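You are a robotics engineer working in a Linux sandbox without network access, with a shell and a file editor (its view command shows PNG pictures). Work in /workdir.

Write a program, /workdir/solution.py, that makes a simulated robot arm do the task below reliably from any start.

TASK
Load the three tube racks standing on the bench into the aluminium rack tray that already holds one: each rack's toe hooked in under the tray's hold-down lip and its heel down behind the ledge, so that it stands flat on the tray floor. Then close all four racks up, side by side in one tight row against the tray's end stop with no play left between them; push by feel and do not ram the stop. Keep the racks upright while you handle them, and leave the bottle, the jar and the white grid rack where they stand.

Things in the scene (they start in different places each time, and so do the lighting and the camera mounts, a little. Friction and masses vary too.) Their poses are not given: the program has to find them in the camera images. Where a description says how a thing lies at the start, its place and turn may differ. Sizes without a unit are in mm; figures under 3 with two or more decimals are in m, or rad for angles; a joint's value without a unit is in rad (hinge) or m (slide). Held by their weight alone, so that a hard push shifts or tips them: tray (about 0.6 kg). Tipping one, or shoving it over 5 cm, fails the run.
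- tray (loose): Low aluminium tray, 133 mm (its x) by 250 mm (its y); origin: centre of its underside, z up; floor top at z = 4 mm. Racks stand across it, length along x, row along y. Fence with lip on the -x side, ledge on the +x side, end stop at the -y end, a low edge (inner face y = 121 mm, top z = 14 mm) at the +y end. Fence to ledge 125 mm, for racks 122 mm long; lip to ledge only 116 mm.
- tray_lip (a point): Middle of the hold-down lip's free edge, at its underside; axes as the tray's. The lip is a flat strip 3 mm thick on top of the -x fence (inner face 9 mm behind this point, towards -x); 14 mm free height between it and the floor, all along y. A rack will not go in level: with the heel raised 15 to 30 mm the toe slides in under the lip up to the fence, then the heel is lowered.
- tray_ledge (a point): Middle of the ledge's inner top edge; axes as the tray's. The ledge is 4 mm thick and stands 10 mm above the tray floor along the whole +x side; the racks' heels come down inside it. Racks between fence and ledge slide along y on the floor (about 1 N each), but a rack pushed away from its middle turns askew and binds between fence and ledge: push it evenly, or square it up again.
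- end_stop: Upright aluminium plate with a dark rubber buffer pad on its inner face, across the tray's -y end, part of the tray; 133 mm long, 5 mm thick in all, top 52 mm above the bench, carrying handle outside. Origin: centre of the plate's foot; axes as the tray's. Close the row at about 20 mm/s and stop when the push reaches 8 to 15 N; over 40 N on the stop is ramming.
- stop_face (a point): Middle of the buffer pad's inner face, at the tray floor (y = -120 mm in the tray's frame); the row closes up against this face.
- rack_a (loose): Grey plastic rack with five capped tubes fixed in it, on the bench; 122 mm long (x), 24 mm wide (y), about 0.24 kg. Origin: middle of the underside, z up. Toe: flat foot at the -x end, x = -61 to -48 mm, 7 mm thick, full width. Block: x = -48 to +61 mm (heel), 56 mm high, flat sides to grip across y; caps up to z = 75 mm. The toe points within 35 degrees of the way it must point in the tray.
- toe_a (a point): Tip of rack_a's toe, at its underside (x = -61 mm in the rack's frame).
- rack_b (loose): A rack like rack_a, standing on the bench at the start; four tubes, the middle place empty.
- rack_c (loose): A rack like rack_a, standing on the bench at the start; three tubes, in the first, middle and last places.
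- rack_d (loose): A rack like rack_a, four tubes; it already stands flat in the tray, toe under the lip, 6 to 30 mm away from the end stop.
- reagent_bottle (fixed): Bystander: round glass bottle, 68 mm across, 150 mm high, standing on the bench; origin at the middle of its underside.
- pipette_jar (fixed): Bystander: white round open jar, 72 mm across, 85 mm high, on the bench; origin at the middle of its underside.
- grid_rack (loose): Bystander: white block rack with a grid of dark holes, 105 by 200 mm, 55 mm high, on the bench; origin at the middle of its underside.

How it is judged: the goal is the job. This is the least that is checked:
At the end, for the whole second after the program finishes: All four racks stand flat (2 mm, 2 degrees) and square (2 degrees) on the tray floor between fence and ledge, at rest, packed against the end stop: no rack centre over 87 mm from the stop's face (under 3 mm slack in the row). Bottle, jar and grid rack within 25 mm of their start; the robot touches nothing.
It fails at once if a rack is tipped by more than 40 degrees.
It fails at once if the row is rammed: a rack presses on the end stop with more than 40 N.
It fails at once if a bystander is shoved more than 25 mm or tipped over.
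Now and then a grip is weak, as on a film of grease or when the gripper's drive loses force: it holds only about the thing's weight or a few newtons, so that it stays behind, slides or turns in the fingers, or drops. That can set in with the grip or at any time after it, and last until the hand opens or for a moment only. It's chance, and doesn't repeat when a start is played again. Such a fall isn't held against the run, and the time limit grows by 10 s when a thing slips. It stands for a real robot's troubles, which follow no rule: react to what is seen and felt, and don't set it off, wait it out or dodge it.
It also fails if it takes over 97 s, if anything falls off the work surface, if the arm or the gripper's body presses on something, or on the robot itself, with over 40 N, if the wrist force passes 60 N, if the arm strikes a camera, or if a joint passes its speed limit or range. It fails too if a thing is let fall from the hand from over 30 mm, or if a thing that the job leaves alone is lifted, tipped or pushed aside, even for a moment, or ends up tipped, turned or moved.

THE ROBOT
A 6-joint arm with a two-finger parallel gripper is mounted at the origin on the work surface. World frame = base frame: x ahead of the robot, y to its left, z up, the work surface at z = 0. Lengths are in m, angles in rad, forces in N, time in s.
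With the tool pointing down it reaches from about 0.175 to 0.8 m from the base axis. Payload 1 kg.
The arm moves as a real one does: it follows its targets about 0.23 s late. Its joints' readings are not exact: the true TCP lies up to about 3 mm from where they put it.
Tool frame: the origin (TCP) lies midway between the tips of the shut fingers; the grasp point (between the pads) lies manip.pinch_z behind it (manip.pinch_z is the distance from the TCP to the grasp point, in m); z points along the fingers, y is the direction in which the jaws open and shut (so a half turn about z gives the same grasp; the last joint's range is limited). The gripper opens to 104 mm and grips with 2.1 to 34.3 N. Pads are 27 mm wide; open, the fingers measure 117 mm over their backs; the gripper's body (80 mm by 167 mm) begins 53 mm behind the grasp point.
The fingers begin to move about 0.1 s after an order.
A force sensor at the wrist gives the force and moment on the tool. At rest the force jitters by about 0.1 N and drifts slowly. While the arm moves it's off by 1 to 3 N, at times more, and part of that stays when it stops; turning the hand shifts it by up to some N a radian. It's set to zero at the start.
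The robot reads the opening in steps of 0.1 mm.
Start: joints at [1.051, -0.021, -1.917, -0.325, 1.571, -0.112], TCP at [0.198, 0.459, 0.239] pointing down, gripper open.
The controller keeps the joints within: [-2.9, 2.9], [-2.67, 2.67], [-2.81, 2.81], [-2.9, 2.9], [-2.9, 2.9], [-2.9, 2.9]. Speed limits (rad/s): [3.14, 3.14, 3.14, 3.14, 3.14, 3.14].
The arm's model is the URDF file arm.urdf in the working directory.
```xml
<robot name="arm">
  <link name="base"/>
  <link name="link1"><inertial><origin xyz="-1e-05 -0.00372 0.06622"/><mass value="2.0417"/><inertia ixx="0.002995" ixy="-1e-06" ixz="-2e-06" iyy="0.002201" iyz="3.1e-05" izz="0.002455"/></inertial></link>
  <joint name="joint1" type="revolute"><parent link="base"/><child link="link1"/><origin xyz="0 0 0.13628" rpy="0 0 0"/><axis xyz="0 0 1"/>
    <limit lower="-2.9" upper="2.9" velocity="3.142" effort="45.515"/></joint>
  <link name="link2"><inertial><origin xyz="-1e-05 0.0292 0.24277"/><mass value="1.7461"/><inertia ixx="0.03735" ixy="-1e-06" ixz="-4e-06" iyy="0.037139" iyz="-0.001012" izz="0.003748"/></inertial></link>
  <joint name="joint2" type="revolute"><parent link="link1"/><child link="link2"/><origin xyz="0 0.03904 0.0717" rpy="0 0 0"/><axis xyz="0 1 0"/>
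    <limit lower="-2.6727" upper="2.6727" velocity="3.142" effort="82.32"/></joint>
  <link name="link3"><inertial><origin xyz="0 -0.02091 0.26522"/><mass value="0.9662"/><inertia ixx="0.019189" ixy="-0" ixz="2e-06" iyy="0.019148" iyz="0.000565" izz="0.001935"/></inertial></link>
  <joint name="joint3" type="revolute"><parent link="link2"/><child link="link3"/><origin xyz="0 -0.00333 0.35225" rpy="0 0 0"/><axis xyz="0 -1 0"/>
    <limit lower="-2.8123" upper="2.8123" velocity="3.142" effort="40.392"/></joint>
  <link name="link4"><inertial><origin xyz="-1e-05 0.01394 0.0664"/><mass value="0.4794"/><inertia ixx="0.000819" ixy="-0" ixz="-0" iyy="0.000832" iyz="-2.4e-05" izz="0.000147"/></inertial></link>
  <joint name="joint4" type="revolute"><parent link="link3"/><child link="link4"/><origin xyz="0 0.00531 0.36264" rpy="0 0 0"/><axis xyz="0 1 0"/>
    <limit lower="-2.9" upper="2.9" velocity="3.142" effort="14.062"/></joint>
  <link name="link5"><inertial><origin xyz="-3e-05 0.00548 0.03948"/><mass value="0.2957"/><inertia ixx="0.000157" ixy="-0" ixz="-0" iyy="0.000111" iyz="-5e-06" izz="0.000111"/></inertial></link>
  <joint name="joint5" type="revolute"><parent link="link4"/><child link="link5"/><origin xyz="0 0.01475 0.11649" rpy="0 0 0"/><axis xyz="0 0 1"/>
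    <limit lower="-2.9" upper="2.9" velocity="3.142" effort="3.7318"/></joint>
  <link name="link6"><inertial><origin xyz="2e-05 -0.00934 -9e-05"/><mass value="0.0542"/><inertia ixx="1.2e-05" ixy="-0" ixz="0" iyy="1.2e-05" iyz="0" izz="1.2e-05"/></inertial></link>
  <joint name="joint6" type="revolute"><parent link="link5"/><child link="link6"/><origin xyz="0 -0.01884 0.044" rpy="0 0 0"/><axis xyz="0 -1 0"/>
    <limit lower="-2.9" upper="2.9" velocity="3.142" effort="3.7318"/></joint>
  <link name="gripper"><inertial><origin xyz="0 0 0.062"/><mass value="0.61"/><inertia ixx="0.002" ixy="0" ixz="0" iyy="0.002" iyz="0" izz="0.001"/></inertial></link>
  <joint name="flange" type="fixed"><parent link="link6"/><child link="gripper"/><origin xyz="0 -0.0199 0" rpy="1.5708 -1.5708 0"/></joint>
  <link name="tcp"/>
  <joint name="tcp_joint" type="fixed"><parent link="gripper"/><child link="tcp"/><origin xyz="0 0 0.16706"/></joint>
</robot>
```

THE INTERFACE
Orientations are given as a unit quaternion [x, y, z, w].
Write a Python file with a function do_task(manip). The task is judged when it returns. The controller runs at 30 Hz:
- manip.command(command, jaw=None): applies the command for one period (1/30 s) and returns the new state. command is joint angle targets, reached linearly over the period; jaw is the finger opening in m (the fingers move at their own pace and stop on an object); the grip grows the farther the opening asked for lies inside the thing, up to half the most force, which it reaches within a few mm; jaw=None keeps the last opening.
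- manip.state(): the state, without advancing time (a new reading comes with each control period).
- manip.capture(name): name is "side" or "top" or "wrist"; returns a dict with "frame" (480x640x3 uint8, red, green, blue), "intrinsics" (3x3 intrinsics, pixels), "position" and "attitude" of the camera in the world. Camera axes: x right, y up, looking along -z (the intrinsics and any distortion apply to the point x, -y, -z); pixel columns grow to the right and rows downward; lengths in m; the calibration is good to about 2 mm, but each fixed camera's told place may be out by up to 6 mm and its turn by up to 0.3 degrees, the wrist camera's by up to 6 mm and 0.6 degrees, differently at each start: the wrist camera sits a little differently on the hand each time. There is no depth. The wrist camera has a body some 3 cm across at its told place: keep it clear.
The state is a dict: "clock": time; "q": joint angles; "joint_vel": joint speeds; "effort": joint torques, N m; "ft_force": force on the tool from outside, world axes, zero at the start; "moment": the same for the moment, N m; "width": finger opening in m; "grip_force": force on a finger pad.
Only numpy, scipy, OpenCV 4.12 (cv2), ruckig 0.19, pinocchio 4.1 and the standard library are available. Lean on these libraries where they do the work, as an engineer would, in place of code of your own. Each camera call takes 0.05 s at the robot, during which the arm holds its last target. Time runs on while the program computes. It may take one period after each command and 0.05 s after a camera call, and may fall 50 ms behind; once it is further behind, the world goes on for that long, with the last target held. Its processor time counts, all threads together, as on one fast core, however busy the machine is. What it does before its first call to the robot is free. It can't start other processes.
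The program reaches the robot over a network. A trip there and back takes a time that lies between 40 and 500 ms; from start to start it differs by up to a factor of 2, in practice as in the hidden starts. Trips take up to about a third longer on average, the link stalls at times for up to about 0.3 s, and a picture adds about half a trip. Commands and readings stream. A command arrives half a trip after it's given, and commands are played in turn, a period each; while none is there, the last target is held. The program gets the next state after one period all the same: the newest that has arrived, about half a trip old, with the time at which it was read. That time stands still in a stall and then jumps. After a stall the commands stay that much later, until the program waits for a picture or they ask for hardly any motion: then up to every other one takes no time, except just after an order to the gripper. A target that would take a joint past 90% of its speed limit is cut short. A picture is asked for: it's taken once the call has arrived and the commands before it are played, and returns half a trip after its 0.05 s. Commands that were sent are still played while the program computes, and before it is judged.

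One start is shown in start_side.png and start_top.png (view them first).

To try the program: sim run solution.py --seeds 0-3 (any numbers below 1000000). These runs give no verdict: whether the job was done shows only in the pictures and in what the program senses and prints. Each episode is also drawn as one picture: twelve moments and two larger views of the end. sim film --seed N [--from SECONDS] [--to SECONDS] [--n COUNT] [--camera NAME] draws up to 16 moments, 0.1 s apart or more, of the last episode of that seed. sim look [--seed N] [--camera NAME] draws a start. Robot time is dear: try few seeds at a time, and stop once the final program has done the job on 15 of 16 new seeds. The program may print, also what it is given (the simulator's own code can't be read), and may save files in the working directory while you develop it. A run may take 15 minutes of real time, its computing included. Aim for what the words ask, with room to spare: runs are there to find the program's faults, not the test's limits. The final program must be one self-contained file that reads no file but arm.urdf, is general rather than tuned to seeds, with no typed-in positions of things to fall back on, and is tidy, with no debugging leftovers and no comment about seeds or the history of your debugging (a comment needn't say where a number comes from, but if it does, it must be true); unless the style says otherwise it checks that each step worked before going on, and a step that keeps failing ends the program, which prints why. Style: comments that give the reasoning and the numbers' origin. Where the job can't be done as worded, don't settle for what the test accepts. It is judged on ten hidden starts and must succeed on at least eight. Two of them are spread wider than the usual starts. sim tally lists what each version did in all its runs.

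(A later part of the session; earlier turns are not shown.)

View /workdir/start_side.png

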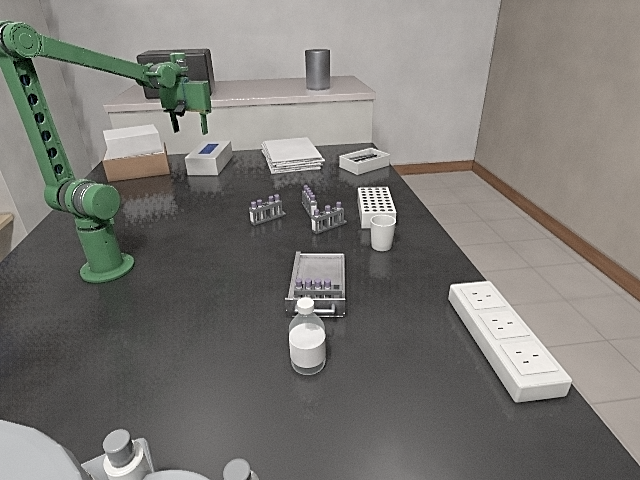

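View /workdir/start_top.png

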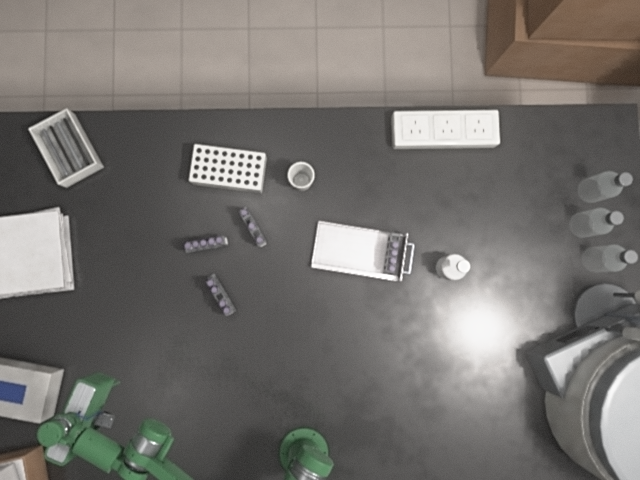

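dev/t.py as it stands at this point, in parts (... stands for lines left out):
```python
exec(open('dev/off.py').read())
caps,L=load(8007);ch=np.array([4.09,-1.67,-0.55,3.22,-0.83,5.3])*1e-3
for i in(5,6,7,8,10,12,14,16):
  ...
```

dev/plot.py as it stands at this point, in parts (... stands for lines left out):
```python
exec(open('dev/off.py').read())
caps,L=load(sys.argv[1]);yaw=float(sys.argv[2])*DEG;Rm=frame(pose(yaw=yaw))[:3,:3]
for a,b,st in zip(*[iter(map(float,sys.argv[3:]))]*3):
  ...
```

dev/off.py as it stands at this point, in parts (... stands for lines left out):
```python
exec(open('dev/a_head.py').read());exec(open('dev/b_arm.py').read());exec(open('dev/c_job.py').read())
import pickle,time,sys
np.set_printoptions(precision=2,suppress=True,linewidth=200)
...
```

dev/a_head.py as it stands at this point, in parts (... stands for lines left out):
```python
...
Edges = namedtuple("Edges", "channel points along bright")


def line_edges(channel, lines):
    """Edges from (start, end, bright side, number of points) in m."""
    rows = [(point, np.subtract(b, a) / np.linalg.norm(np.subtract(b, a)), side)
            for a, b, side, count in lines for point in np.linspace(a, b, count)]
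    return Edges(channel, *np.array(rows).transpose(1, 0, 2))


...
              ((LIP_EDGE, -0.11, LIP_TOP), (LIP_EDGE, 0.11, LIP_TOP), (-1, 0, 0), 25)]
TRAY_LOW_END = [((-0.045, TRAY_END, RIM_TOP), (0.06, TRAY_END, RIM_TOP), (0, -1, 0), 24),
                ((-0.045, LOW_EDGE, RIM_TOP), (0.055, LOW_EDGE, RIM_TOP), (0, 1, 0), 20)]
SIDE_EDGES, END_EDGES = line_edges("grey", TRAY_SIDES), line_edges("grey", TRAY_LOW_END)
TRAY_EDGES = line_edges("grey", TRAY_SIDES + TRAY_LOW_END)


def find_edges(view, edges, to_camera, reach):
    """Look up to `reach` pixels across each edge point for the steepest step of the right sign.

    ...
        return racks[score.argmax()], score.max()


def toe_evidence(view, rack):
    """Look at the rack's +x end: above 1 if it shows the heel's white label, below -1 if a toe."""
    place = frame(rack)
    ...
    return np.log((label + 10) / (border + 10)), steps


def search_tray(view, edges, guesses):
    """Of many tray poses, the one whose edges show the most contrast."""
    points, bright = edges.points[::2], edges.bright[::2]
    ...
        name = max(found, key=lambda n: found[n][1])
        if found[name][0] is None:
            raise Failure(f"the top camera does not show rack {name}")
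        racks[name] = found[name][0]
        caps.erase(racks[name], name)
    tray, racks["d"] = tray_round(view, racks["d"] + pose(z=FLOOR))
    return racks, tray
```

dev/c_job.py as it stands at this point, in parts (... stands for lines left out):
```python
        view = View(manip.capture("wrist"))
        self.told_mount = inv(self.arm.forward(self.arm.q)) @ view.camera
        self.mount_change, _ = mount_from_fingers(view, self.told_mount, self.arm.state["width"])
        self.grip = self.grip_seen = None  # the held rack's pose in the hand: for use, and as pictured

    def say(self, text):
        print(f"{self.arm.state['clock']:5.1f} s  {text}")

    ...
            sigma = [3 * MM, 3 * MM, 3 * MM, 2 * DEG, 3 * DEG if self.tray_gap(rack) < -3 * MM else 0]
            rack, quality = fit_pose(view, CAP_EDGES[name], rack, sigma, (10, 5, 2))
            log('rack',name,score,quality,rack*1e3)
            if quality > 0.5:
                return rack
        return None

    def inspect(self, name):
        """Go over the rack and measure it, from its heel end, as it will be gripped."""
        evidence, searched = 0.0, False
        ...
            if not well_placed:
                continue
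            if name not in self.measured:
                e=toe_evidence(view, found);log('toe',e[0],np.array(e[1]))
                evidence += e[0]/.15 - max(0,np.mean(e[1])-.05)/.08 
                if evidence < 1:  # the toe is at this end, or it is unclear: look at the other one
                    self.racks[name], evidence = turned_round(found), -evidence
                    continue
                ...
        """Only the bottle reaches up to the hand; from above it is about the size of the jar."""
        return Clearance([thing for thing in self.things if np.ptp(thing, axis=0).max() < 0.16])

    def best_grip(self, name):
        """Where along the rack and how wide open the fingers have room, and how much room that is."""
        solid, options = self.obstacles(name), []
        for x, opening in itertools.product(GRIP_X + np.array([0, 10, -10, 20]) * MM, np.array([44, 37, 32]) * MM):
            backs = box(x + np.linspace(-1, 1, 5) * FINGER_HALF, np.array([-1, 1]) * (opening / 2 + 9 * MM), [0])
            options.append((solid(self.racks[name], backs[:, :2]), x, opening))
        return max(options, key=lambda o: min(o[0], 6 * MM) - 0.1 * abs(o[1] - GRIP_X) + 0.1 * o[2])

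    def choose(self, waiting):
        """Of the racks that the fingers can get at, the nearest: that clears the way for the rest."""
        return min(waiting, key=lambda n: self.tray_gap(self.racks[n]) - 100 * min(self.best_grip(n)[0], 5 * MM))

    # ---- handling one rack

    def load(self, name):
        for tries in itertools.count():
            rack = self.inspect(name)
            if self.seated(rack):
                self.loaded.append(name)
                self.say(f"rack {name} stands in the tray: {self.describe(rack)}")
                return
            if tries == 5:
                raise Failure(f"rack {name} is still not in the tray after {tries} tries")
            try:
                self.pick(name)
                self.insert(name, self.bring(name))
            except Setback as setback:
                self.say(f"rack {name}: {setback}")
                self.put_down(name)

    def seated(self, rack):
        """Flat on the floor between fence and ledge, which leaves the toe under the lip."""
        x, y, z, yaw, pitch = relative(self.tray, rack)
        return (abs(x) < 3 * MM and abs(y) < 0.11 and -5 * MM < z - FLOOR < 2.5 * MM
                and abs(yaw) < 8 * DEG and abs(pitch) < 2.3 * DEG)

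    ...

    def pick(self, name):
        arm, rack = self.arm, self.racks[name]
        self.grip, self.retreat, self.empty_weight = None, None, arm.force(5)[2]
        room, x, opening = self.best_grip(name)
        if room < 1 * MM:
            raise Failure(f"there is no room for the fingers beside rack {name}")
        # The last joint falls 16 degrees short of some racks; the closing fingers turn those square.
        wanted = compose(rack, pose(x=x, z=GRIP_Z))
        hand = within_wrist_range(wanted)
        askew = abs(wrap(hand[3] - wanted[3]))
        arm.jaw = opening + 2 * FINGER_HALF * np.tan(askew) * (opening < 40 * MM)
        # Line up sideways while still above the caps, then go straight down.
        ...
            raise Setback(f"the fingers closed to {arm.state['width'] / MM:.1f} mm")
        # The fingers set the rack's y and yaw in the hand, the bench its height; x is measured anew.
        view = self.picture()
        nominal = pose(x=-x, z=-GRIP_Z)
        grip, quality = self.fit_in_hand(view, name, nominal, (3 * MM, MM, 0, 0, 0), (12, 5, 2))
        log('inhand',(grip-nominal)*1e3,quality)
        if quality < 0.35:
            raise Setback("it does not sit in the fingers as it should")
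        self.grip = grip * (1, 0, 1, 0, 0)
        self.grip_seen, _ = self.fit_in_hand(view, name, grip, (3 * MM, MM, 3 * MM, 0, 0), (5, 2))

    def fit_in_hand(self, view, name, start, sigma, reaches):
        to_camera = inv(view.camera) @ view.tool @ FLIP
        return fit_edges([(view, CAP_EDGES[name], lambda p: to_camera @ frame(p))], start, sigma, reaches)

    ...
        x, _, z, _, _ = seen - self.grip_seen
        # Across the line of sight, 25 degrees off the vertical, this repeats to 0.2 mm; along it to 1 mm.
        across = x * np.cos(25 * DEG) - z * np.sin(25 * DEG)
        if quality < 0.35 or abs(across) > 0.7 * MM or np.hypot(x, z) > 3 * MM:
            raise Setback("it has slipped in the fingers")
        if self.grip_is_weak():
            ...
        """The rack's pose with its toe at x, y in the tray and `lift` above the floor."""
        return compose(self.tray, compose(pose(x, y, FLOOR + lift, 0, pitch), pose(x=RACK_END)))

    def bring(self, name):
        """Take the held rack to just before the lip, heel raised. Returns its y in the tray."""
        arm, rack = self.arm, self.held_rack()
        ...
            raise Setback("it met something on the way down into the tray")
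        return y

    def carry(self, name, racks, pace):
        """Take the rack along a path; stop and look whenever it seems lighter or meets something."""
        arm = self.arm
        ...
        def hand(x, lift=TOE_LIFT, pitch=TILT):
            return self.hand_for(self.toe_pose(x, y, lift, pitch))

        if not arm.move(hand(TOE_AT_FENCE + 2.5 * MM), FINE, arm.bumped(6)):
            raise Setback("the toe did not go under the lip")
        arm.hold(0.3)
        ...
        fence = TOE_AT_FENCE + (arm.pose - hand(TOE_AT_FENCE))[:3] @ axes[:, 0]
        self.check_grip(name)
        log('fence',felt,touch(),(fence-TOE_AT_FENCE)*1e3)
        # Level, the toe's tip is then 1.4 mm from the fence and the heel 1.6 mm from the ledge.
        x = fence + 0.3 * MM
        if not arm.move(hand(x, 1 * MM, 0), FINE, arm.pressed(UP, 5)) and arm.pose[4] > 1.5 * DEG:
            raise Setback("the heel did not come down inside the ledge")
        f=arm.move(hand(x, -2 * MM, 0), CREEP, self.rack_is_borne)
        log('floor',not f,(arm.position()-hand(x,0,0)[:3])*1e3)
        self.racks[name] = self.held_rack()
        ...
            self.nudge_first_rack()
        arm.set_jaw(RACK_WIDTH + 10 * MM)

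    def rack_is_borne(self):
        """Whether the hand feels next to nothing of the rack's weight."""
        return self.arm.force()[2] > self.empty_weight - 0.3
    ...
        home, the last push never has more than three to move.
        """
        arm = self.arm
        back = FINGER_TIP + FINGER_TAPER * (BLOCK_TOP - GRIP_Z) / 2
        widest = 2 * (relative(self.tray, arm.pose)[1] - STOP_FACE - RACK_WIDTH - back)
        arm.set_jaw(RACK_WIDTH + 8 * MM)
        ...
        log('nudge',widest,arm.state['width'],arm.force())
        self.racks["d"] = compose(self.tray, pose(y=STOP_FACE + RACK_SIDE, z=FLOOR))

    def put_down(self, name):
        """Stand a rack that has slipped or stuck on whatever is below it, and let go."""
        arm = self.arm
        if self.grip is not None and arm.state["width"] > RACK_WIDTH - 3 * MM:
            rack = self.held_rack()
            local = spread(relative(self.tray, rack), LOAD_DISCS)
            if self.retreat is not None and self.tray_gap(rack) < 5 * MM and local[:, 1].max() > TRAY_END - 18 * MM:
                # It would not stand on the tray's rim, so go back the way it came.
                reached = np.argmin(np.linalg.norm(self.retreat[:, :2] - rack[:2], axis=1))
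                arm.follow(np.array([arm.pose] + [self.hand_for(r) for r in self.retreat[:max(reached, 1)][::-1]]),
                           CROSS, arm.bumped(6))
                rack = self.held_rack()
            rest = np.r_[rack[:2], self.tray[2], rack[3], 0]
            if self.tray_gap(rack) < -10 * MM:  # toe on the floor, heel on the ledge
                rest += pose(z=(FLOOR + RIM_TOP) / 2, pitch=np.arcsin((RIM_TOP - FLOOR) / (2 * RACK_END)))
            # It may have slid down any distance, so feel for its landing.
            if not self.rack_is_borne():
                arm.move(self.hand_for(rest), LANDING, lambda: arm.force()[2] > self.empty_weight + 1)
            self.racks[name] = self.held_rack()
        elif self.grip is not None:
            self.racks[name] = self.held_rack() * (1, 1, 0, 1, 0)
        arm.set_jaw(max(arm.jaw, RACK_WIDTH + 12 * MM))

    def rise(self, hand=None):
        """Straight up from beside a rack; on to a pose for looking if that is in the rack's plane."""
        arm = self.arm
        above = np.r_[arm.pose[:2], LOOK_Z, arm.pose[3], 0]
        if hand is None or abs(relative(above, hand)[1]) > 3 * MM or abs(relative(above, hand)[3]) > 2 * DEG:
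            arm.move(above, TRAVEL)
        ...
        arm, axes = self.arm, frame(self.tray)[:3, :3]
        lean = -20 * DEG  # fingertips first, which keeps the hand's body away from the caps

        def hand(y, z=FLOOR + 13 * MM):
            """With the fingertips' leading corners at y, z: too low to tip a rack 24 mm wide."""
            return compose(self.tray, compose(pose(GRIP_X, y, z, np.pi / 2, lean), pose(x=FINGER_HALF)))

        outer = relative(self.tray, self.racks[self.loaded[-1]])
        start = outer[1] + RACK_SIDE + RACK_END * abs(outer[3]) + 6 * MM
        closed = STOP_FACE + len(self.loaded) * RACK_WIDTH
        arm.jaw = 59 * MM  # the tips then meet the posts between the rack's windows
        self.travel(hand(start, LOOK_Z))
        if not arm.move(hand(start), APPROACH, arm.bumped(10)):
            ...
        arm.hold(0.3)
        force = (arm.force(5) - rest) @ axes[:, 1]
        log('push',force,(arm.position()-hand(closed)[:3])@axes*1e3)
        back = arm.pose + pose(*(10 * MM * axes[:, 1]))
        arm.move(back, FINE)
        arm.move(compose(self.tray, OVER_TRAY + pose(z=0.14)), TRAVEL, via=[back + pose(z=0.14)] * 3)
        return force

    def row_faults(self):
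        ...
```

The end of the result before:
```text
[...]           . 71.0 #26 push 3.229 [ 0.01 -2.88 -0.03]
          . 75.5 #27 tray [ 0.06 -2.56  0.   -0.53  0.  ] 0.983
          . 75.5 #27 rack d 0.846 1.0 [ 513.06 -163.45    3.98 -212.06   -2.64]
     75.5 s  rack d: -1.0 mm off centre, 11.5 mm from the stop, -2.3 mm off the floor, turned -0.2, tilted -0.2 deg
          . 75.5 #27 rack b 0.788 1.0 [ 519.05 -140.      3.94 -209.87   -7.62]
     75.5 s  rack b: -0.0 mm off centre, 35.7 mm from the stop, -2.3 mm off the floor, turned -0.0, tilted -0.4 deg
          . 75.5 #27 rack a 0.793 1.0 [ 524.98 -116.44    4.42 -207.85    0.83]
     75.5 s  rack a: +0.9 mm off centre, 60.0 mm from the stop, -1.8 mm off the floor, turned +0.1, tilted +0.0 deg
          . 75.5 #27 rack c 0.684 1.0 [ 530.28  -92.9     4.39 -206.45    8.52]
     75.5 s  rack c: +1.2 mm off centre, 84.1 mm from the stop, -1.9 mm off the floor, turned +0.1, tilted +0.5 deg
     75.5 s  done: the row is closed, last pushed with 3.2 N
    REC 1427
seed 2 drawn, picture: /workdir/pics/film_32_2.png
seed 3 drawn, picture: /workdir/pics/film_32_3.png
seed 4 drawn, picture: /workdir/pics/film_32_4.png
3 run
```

```bash
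cd /workdir; cat > dev/t.py <<'E'
exec(open('dev/off.py').read())
runs={4948:([-0.71,-3.87,-1.93,-1.07,-4.69,-8.24],[.45,-.24,-11.7]),6366:([-0.79,0.42,1.89,2.73,2.5,-1.15],[.57,-.07,2.3]),1427:([0.15,2.85,-4.9,1.4,-1.82,4.2],[.54,-.06,-12.1])}
for k,(ch,t) in runs.items():
  caps,L=load(k);ch=np.array(ch)*1e-3
  vs=[wv(caps,i,ch) for i in(2,3)]
  r,s=CapMap(vs[0],t[:2],.2,FLOOR).find('d');tray,rd=tray_round(vs[0],r)
  for v in vs:
    p,q=fit_pose(v,CAP_EDGES['d'],rd,[.003,.003,.01,.03,0],(10,5,2));v.hidden|=v.silhouette(apply(frame(p),RACK_BLOCK),6)
    tr,q=fit_pose(v,TRAY_EDGES,tray,[.003,.003,.01,.02,0],(4,2,2))
    T=inv(v.camera)@frame(tr);px,n,vi,f=find_edges(v,TRAY_EDGES,T,2);e=np.sum((v.project(TRAY_EDGES.points,T)-px)*n,1);e[~f]=np.nan
    print(k,'rack z-4',p[2]*1e3-4,'tray',tr*1e3)
    for a in np.split(e,[45,80,105,129]):print('   ',np.array([np.nanmedian(c) for c in np.array_split(a,5)]))
E
python3 dev/t.py 2>/dev/null
```

```bash
cd /workdir; cat > dev/t2.py <<'E'
exec(open('dev/off.py').read())
truth={8007:dict(a=2.05,b=1.55,c=1.93),4948:dict(c=2.68,a=6.09,b=2.54),6366:dict(a=5.96,c=4.98,b=4.75),1427:dict(b=1.9,a=4.15,c=3.57)}
ims=[]
for k,tr in truth.items():
  caps,L=load(k);v=View(caps[0]);r,tray=survey(v)
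  for n in 'abc':
    p=r[n]
    if abs(wrap(p[3]-tr[n]))>1.5:p=turned_round(p)
    gx,gy=np.meshgrid(np.arange(-90,100,.5),np.arange(-35,35,.5))
    im=sample(v.grey,v.project(apply(frame(p),np.stack([gx,gy,0*gx+7],-1)*MM)));im=cv2.cvtColor(np.clip(im*1.5,0,255).astype(np.uint8),8)
    for x in(-61,-48,61,73):im[46:94:3,(x+90)*2]=(0,0,255)
    ims.append(im)
cv2.imwrite('m1.png',np.vstack([np.hstack(ims[i:i+3]) for i in range(0,12,3)]))
E
python3 dev/t2.py
```

View /workdir/m1.png

```text
4948 rack z-4 -2.80984569380528 tray [ 446.41 -239.81    2.11 -204.      0.  ]
    [-0.01  0.12 -0.08 -0.06 -0.03]
    [0.2  0.25 0.21 0.12 0.06]
    [ nan 0.57 0.75 0.9  0.88]
    [0.15 0.19 0.42 0.28 0.45]
    [0.43 0.44 0.43 0.36 0.35]
4948 rack z-4 -0.14075164449107014 tray [ 446.44 -239.45    1.34 -203.79    0.  ]
    [-0.05  0.12  0.06 -0.05 -0.14]
    [ 0.17  0.18  0.08 -0.06 -0.22]
    [ nan 0.34  nan  nan 0.64]
    [0.02 0.07 0.08 0.06 0.1 ]
    [ 0.32  0.28  0.18 -0.08 -0.18]
6366 rack z-4 -0.9907658311339125 tray [569.55 -73.87   3.07  40.5    0.  ]
    [-0.01  0.01  0.04 -0.01 -0.01]
    [-0.04  0.   -0.02  0.06  0.08]
    [ 0.04 -0.27 -0.06  0.31  0.72]
    [-0.02  0.01  0.09  0.13  0.18]
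    [0.15 0.13 0.09 0.05 0.03]
6366 rack z-4 0.1849367701604212 tray [569.43 -73.34   1.87  40.17   0.  ]
    [-0.02 -0.07 -0.02  0.07  0.1 ]
    [0.1  0.18 0.18 0.21 0.1 ]
    [1.46 1.82 0.57 0.51 0.45]
    [-0.13 -0.02  0.04  0.14  0.2 ]
    [ 0.25  0.23  0.1  -0.04 -0.18]
1427 rack z-4 -1.8512550375751249 tray [ 541.38  -56.57    3.46 -211.48    0.  ]
    [ 0.02  0.03 -0.   -0.03 -0.04]
    [0.31 0.2  0.05 0.   0.02]
    [0.18 0.06 0.05 0.23 0.34]
    [0.09 0.12 0.16 0.21 0.22]
    [ 0.57  0.62  0.46  0.24 -0.06]
1427 rack z-4 0.2746804174248094 tray [ 541.39  -56.04    2.09 -211.11    0.  ]
    [ 0.02 -0.04 -0.06  0.02  0.01]
    [ 0.39 -0.02 -0.11 -0.01  0.09]
    [-0.03 -0.19 -0.08  0.06  1.3 ]
    [0.07 0.16 0.19 0.22 0.32]
    [0.68 0.83 0.71 0.79 0.02]
```

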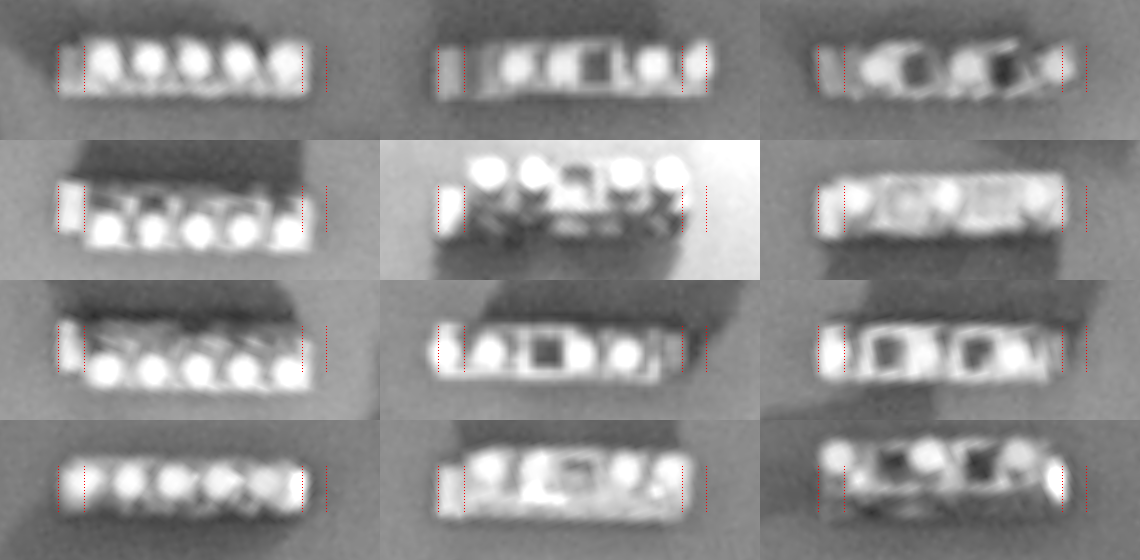

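```bash
cd /workdir; python3 - <<'E'
exec(open('dev/sub.py').read())
sub('dev/a_head.py',[
('''    return Edges(channel, *np.array(rows).transpose(1, 0, 2))''','''    points, along, bright = np.array(rows).transpose(1, 0, 2)
    return Edges(channel, points - bleed * bright, along, bright)'''),
("def line_edges(channel, lines):","def line_edges(channel, lines, bleed=0.0):"),
('"""Edges from (start, end, bright side, number of points) in m."""','"""Edges from (start, end, bright side, number of points), moved by `bleed` to the dark side."""'),
(('SIDE_EDGES, END_EDGES =','def find_edges'),'''# In wrist pictures the bright tray measures 0.8 mm wider than it is.
SIDE_EDGES, END_EDGES, TRAY_EDGES = (
    line_edges("grey", lines, bleed=0.4 * MM) for lines in (TRAY_SIDES, TRAY_LOW_END, TRAY_SIDES + TRAY_LOW_END))


'''),
(("def toe_evidence","def search_tray"),'''def grey_at(view, rack, points):
    """The median brightness at points in the rack's frame, as a logarithm so that shade cancels."""
    return np.log(np.median(sample(view.grey, view.project(apply(frame(rack), points)))) + 10)


def guess_toe(view, rack):
    """The likelier way round from the top picture, where a toe is a small patch lighter than the bench."""
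    def evidence(way):
        across = np.linspace(-7, 7, 5) * MM
        patch = grey_at(view, way, box(np.array([-58, -56, -54]) * MM, across, [TOE_TOP]))
        bench = grey_at(view, way, box(np.array([-74, -70]) * MM, across, [TOE_TOP]))
        camera = apply(inv(frame(way)), view.camera[:3, 3])
        covered = (camera[0] - BLOCK_FRONT) / camera[2] * BLOCK_TOP  # how much of the toe the block hides
        return np.clip(1.5 - covered / (4 * MM), 0, 1) * (abs(patch - bench) - 0.12)
    return max(rack, turned_round(rack), key=evidence)


def heel_evidence(view, rack):
    """Seen from beyond its +x end, above 1 if that end is clearly the heel; negative if it is the toe.

    The heel bears a white label (0.12 to 0.5 brighter than its border, against under 0.05 without).
    A toe makes steps in brightness at its tip and sides (0.5 or more, against under 0.1 without).
    """
    heights = np.linspace(22, 36, 5) * MM
    label = grey_at(view, rack, box([RACK_END], np.linspace(-5, 5, 5) * MM, heights))
    border = max(grey_at(view, rack, box([RACK_END], [side * 10.7 * MM], heights)) for side in (-1, 1))
    tip, steps = 2 * CAP_MIDDLE + RACK_END, []
    for points, across in ((box([tip], np.linspace(-9, 9, 9) * MM, [TOE_TOP]), (MM, 0, 0)),
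                           (box(tip - np.linspace(2, 8, 5) * MM, [-RACK_SIDE], [TOE_TOP]), (0, MM, 0)),
                           (box(tip - np.linspace(2, 8, 5) * MM, [RACK_SIDE], [TOE_TOP]), (0, MM, 0))):
        profile = np.array([grey_at(view, rack, points + d * np.array(across)) for d in np.arange(-2, 2.1, 0.5)])
        steps.append(np.abs(profile[3:] - profile[:-3]).max())
    log('toe',label-border,np.array(steps))
    return np.clip((label - border) / 0.1, -1, 3) + np.clip(1 - np.median(steps) / 0.1, -4, 0.7)


'''),
("        racks[name] = found[name][0]\n","        racks[name] = found[name][0] if name == \"d\" else guess_toe(view, found[name][0])\n"),
])
sub('dev/c_job.py',[
(("                e=toe_evidence","                if evidence < 1"),"                evidence += heel_evidence(view, found)\n"),
('''            if quality > 0.5:
                return rack
''','''            if quality > 0.5:
                if self.tray_gap(rack) > 0:  # it shares the bench with the tray, whose height is as well known
                    rack[2] = (rack[2] + self.tray[2]) / 2
                return rack
'''),
(("    def best_grip","    def choose"),'''    def best_grip(self, name):
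        """The room that the fingers have, and the place along the rack and the opening that give it."""
        solid, options = self.obstacles(name), []
        for x, opening in itertools.product(GRIP_X + np.array([0, 10, -10, 20]) * MM, np.array([44, 37, 32]) * MM):
            backs = box(x + np.linspace(-1, 1, 5) * FINGER_HALF, np.array([-1, 1]) * (opening / 2 + 9 * MM), [0])
            options.append((solid(self.racks[name], backs[:, :2]), x, opening))
        return max(options, key=lambda o: min(o[0], 6 * MM) - 0.1 * abs(o[1] - GRIP_X) + 0.1 * o[2])

'''),
(("    def load(","    def seated"),'''    def load(self, name):
        slot = relative(self.tray, self.racks[self.loaded[-1]])[1] + ROW_PITCH
        for tries in itertools.count():
            rack = self.inspect(name)
            if self.seated(rack) and abs(relative(self.tray, rack)[1] - slot) < 10 * MM:
                self.loaded.append(name)
                self.say(f"rack {name} stands in the tray: {self.describe(rack)}")
                return
            if tries == 5:
                raise Failure(f"rack {name} is still not in the tray after {tries} tries")
            try:
                self.pick(name)
                self.insert(name, self.bring(name, slot))
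            except Setback as setback:
                self.say(f"rack {name}: {setback}")
                self.put_down(name)

'''),
("-5 * MM < z - FLOOR < 2.5 * MM","-4 * MM < z - FLOOR < 2.5 * MM"),
("self.grip, self.retreat, self.empty_weight = None, None, arm.force(5)[2]","self.grip = self.way_back = None"),
('''        wanted = compose(rack, pose(x=x, z=GRIP_Z))
        hand = within_wrist_range(wanted)
''','''        hand = within_wrist_range(wanted)
'''),
('''        # The last joint falls 16''','''        beside_jar = self.tall_things()(compose(rack, pose(x=x)), HAND_OUTLINE) < 15 * MM
        z = GRIP_Z_BESIDE_JAR if beside_jar else GRIP_Z
        wanted = compose(rack, pose(x=x, z=z))
        # The last joint falls 16'''),
("pose(x=-x, z=-GRIP_Z)","pose(x=-x, z=-z)"),
("LOOK_Z = ","GRIP_Z_BESIDE_JAR = 27 * MM  # keeps the hand's body 6 mm above the jar\nLOOK_Z = "),
('''(3 * MM, MM, 3 * MM, 0, 0), (5, 2))
''','''(3 * MM, MM, 3 * MM, 0, 0), (5, 2))
        if self.grip_is_weak():
            raise Setback("the grip is weak")
'''),
("np.hypot(x, z) > 3 * MM","np.hypot(x, z) > 4 * MM"),
(("    def bring(","    def carry("),'''    def bring(self, name, slot):
        """Take the held rack to just before the lip, heel raised. Returns its y in the tray."""
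        arm, rack = self.arm, self.held_rack()
        toe = relative(self.tray, compose(rack, pose(x=-RACK_END)))
        if self.tray_gap(rack) < -10 * MM and FENCE - 2 * MM < toe[0] < TOE_OUTSIDE + 5 * MM and toe[2] < RIM_TOP:
            # Left half in by an earlier try: lifting it straight up would lift the tray by its lip.
            y = relative(self.tray, rack)[1]
            arm.move(self.hand_for(self.toe_pose(max(toe[0], TOE_AT_FENCE + 2 * MM), y, TOE_LIFT, TILT)), FINE)
            self.check_grip(name)
            if abs(y - slot) < 5 * MM:
                return y
            arm.move(self.hand_for(self.toe_pose(TOE_OUTSIDE, y, TOE_LIFT, TILT)), FINE)
            rack = self.held_rack()
        goal = self.toe_pose(TOE_OUTSIDE, slot, CARRY_Z - FLOOR, 0)
        start = np.r_[rack[:2], goal[2], rack[3], 0]
        path = plan_carry(start, goal, self.obstacles(name), self.tall_things(),
                          Clearance([apply(frame(self.tray), TRAY_PLATE)]))
        arm.move(self.hand_for(start), APPROACH)
        self.check_grip(name)
        if path is None:
            # There is nowhere to put it down on this way, so it is flown in one go.
            self.say(f"no low way for rack {name}; taking it over the top")
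            top = pose(z=HIGH_CARRY_Z - CARRY_Z)
            for point, pace in ((start + top, APPROACH), (goal + top, CARRY), (goal, CROSS)):
                if not arm.move(self.hand_for(point), pace, arm.bumped(8)):
                    raise Setback("it ran into something")
            self.check_grip(name)
        else:
            # Stop short of the tray to check again, so as not to drag a dropped rack into it.
            gate = np.argmax(self.tray_gap(path) < 15 * MM)
            if gate > 3:
                self.carry(name, path[:gate + 1], CARRY)
                path = path[gate:]
            self.way_back = path
            self.carry(name, path, CROSS)
            self.way_back = None
        if not arm.move(self.hand_for(self.toe_pose(TOE_OUTSIDE, slot, TOE_LIFT, TILT)), FINE, arm.bumped(6)):
            raise Setback("it met something on the way down into the tray")
        return slot

'''),
(("        if not arm.move(hand(TOE_AT_FENCE + 2.5","        # Level, the toe"),'''        if not arm.move(hand(TOE_AT_FENCE + 2 * MM), FINE, arm.bumped(6)):
            raise Setback("the toe did not go under the lip")
        arm.hold(0.3)
        # The tray slides at about 2 N, so the touch must be light. Vision puts the fence within 1.5 mm.
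        touching = arm.pressed_sideways(axes[:, 0], 0.7)
        for _ in range(2):  # a second time if what was felt was only a jolt
            arm.move(hand(TOE_AT_FENCE - 3 * MM), CREEP, touching)
            self.check_grip(name)
            if touching():
                break
        fence = TOE_AT_FENCE + (arm.pose - hand(TOE_AT_FENCE))[:3] @ axes[:, 0]
        log('fence',_,touching(),(fence-TOE_AT_FENCE)*1e3)
'''),
("CREEP, self.rack_is_borne)","CREEP, arm.pressed(UP, 1.5))"),
(("    def rack_is_borne","    def nudge"),""),
("(BLOCK_TOP - GRIP_Z) / 2","(BLOCK_TOP + self.grip[2]) / 2"),
(("    def put_down","    def rise"),'''    def put_down(self, name):
        """Stand a rack that has slipped or stuck on whatever is below it, and let go."""
        arm = self.arm
        if self.grip is not None:
            if arm.state["width"] > RACK_WIDTH - 3 * MM:
                self.back_off_rim()
                rack = self.held_rack()
                rest = np.r_[rack[:2], self.tray[2], rack[3], 0]
                if self.tray_gap(rack) < -10 * MM:  # toe on the floor, heel on the ledge
                    rest += pose(z=(FLOOR + RIM_TOP) / 2, pitch=np.arcsin((RIM_TOP - FLOOR) / (2 * RACK_END)))
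                # It may have slid down any distance, so feel for the landing: its weight and 1 N more.
                if rack[2] > rest[2]:
                    arm.move(self.hand_for(rest), LANDING, arm.pressed(UP, 3.5))
            self.racks[name] = self.held_rack() * (1, 1, 0, 1, 0)
        arm.set_jaw(max(arm.jaw, RACK_WIDTH + 10 * MM))

    def back_off_rim(self):
        """A rack would not stand on the tray's narrow rim, so from there it goes back the way it came."""
        arm, rack = self.arm, self.held_rack()
        far_side = spread(relative(self.tray, rack), LOAD_DISCS)[:, 1].max()
        if self.way_back is not None and self.tray_gap(rack) < 5 * MM and far_side > LOW_EDGE - 12 * MM:
            reached = np.argmin(np.linalg.norm(self.way_back[:, :2] - rack[:2], axis=1))
            racks = [rack, *self.way_back[:max(reached, 1)][::-1]]
            arm.follow(np.array([self.hand_for(r) for r in racks]), CROSS, arm.bumped(6))
            arm.hold(0.3)

'''),
("        self.grip = self.grip_seen = None  # the held rack's pose in the hand: for use, and as pictured\n","        self.grip = self.grip_seen = None  # the held rack's pose in the hand: for use, and as pictured\n        self.way_back = None    # while a rack crosses the tray's rim, the path it is on\n"),
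("compose(pose(GRIP_X, y, z, np.pi / 2, lean)","compose(pose(x, y, z, np.pi / 2, lean)"),
('''        def hand(y, z=FLOOR + 13 * MM):''','''        outer = relative(self.tray, self.racks[self.loaded[-1]])
        start = outer[1] + RACK_SIDE + RACK_END * abs(outer[3]) + 6 * MM
        closed = STOP_FACE + len(self.loaded) * RACK_WIDTH
        # The hand's body overhangs the tray's sides by 2 cm; shift it if the jar or bottle stands there.
        tall = self.tall_things()
        x = max(GRIP_X + np.array([0, -12, 12]) * MM, key=lambda x: min(12 * MM, *(
            tall(compose(self.tray, pose(x, y + 40 * MM, 0, np.pi / 2)), HAND_OUTLINE) for y in (start, closed))))

        def hand(y, z=FLOOR + 13 * MM):'''),
('''        outer = relative(self.tray, self.racks[self.loaded[-1]])
        start = outer[1] + RACK_SIDE + RACK_END * abs(outer[3]) + 6 * MM
        closed = STOP_FACE + len(self.loaded) * RACK_WIDTH
        arm.jaw = 59''','''        arm.jaw = 59'''),
(("        back = arm.pose + pose(*(10","        return force"),'''        back = arm.pose + pose(*(12 * MM * axes[:, 1]))
        arm.move(back + pose(z=0.1), APPROACH, via=[back + pose(z=10 * MM)])
        self.travel(compose(self.tray, OVER_TRAY + pose(z=0.14)))
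'''),
])
sub('dev/b_arm.py',[("ORIGIN =","HAND_OUTLINE = outline(-40 * MM, 40 * MM, -84 * MM, 84 * MM)\nORIGIN =")])
E
sed -i '1s/^/log=lambda *a:None\n/' dev/off.py
cat > dev/t2.py <<'E'
exec(open('dev/off.py').read())
truth={8007:dict(a=2.05,b=1.55,c=1.93),4948:dict(c=2.68,a=6.09,b=2.54),6366:dict(a=5.96,c=4.98,b=4.75),1427:dict(b=1.9,a=4.15,c=3.57)}
for k,tr in truth.items():
  r,tray=survey(View(load(k)[0][0]));print([bool(abs(wrap(r[n][3]-tr[n]))<1) for n in 'abc'])
ims=[]
for k in range(1,25):
  o=pickle.load(open(f'data/s{k}.pkl','rb'));v=View(o['top']);J=Job.__new__(Job);J.racks,J.tray=survey(v);J.things=other_things(v,J.racks,J.tray)
  im=o['top']['frame'][...,::-1].copy()
  for h in J.things:cv2.polylines(im,[v.project(np.c_[h,0*h[:,0]]).round().astype(np.int32)],True,(0,0,255))
  W=list('abc');y=relative(J.tray,J.racks['d'])[1];out=[]
  for col in((0,255,0),(0,255,255),(255,100,0)):
    n=J.choose(W);W.remove(n);y+=ROW_PITCH;g=J.toe_pose(TOE_OUTSIDE,y,CARRY_Z-FLOOR,0);res=[]
    for r in(turned_round(J.racks[n]),J.racks[n]):
      s=within_wrist_range(r);s[2]=g[2];t=time.process_time();so=J.obstacles(n)
      p=plan_carry(s,g,so,J.tall_things(),Clearance([apply(frame(J.tray),TRAY_PLATE)]));t=time.process_time()-t
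      res.append('NONE' if p is None else round((so(p[:40],LOAD_DISCS).min()-LOAD_RADIUS)*1e3))
    out.append((n,(np.array(J.best_grip(n))*1e3).round().astype(int).tolist(),res))
    if p is not None:
      for q in p[::4]:cv2.line(im,*map(tuple,v.project(apply(frame(q),[(-.061,0,0),(.061,0,0)])).round().astype(int).tolist()),col)
    J.racks[n]=compose(J.tray,pose(y=y))
  print(k,out,round(t,2));ims.append(im[110:380,100:560])
cv2.imwrite('m1.png',np.vstack([np.hstack(ims[i:i+4]) for i in range(0,24,4)]))
E
python3 dev/t2.py
```

View /workdir/m1.png

```text
[True, True, True]
[True, True, True]
[True, False, False]
[False, True, True]
1 [('a', [80, 5, 44], [39, 56]), ('c', [142, 5, 44], [104, 108]), ('b', [160, 5, 44], [72, 76])] 0.1
2 [('c', [59, 5, 44], [63, 31]), ('a', [107, 5, 44], [75, 85]), ('b', [102, 5, 44], [48, 39])] 0.13
3 [('a', [104, 5, 44], [58, 69]), ('c', [33, 5, 44], [40, 30]), ('b', [211, 5, 44], [98, 107])] 0.14
4 [('b', [34, 5, 44], [31, 40]), ('a', [158, 5, 44], [105, 82]), ('c', [182, 5, 44], [94, 61])] 0.12
5 [('a', [90, 5, 44], [85, 74]), ('b', [191, 5, 44], [75, 84]), ('c', [89, 5, 44], [35, 39])] 0.12
6 [('c', [39, 5, 44], [46, 32]), ('a', [84, 5, 44], [30, 40]), ('b', [230, 5, 44], [55, 66])] 0.14
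7 [('a', [55, 5, 44], [37, 45]), ('c', [152, 5, 44], [60, 84]), ('b', [147, 5, 44], [49, 31])] 0.12
8 [('a', [62, 5, 44], [61, 59]), ('c', [42, 5, 44], [25, 30]), ('b', [277, 5, 44], [95, 125])] 0.11
9 [('c', [135, 5, 44], [53, 90]), ('a', [63, 5, 44], [37, 52]), ('b', [242, 5, 44], [63, 80])] 0.13
10 [('a', [85, 5, 44], [34, 44]), ('c', [86, 5, 44], [89, 64]), ('b', [273, 5, 44], [109, 127])] 0.13
11 [('c', [58, 5, 44], [36, 29]), ('b', [193, 5, 44], [88, 107]), ('a', [186, 5, 44], [135, 138])] 0.12
12 [('a', [61, 5, 44], [57, 33]), ('b', [95, 5, 44], [100, 96]), ('c', [99, 5, 44], [99, 69])] 0.1
13 [('c', [108, 5, 44], [100, 85]), ('a', [112, 5, 44], [88, 91]), ('b', [180, 5, 44], [110, 134])] 0.14
14 [('a', [174, 5, 44], [99, 105]), ('c', [59, 5, 44], [37, 39]), ('b', [150, 5, 44], [77, 81])] 0.13
15 [('a', [73, 5, 44], [47, 37]), ('c', [33, 5, 44], [38, 41]), ('b', [179, 5, 44], [28, 30])] 0.14
16 [('a', [88, 5, 44], [75, 78]), ('b', [180, 5, 44], [88, 147]), ('c', [62, 5, 44], [65, 55])] 0.12
17 [('b', [65, 5, 44], [45, 42]), ('c', [61, 5, 44], [69, 65]), ('a', [200, 5, 44], [84, 113])] 0.11
18 [('a', [168, 5, 44], [99, 101]), ('c', [68, 5, 44], [76, 61]), ('b', [149, 5, 44], [113, 112])] 0.13
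19 [('b', [124, 5, 44], [81, 90]), ('c', [60, 5, 44], [68, 63]), ('a', [122, 5, 44], [72, 77])] 0.12
20 [('c', [120, 5, 44], [102, 97]), ('b', [24, 5, 44], [31, 33]), ('a', [212, 5, 44], [116, 107])] 0.12
21 [('c', [26, 5, 44], [32, 34]), ('b', [69, 5, 44], [59, 50]), ('a', [211, 5, 44], [99, 118])] 0.12
22 [('b', [80, 5, 44], [64, 61]), ('c', [41, 5, 44], [31, 34]), ('a', [152, 5, 44], [110, 91])] 0.13
23 [('c', [66, 5, 44], [59, 55]), ('b', [96, 5, 44], [61, 51]), ('a', [152, 5, 44], [121, 133])] 0.11
24 [('b', [168, 5, 44], [126, 85]), ('a', [48, 5, 44], [57, 57]), ('c', [205, 5, 44], [92, 111])] 0.08
```

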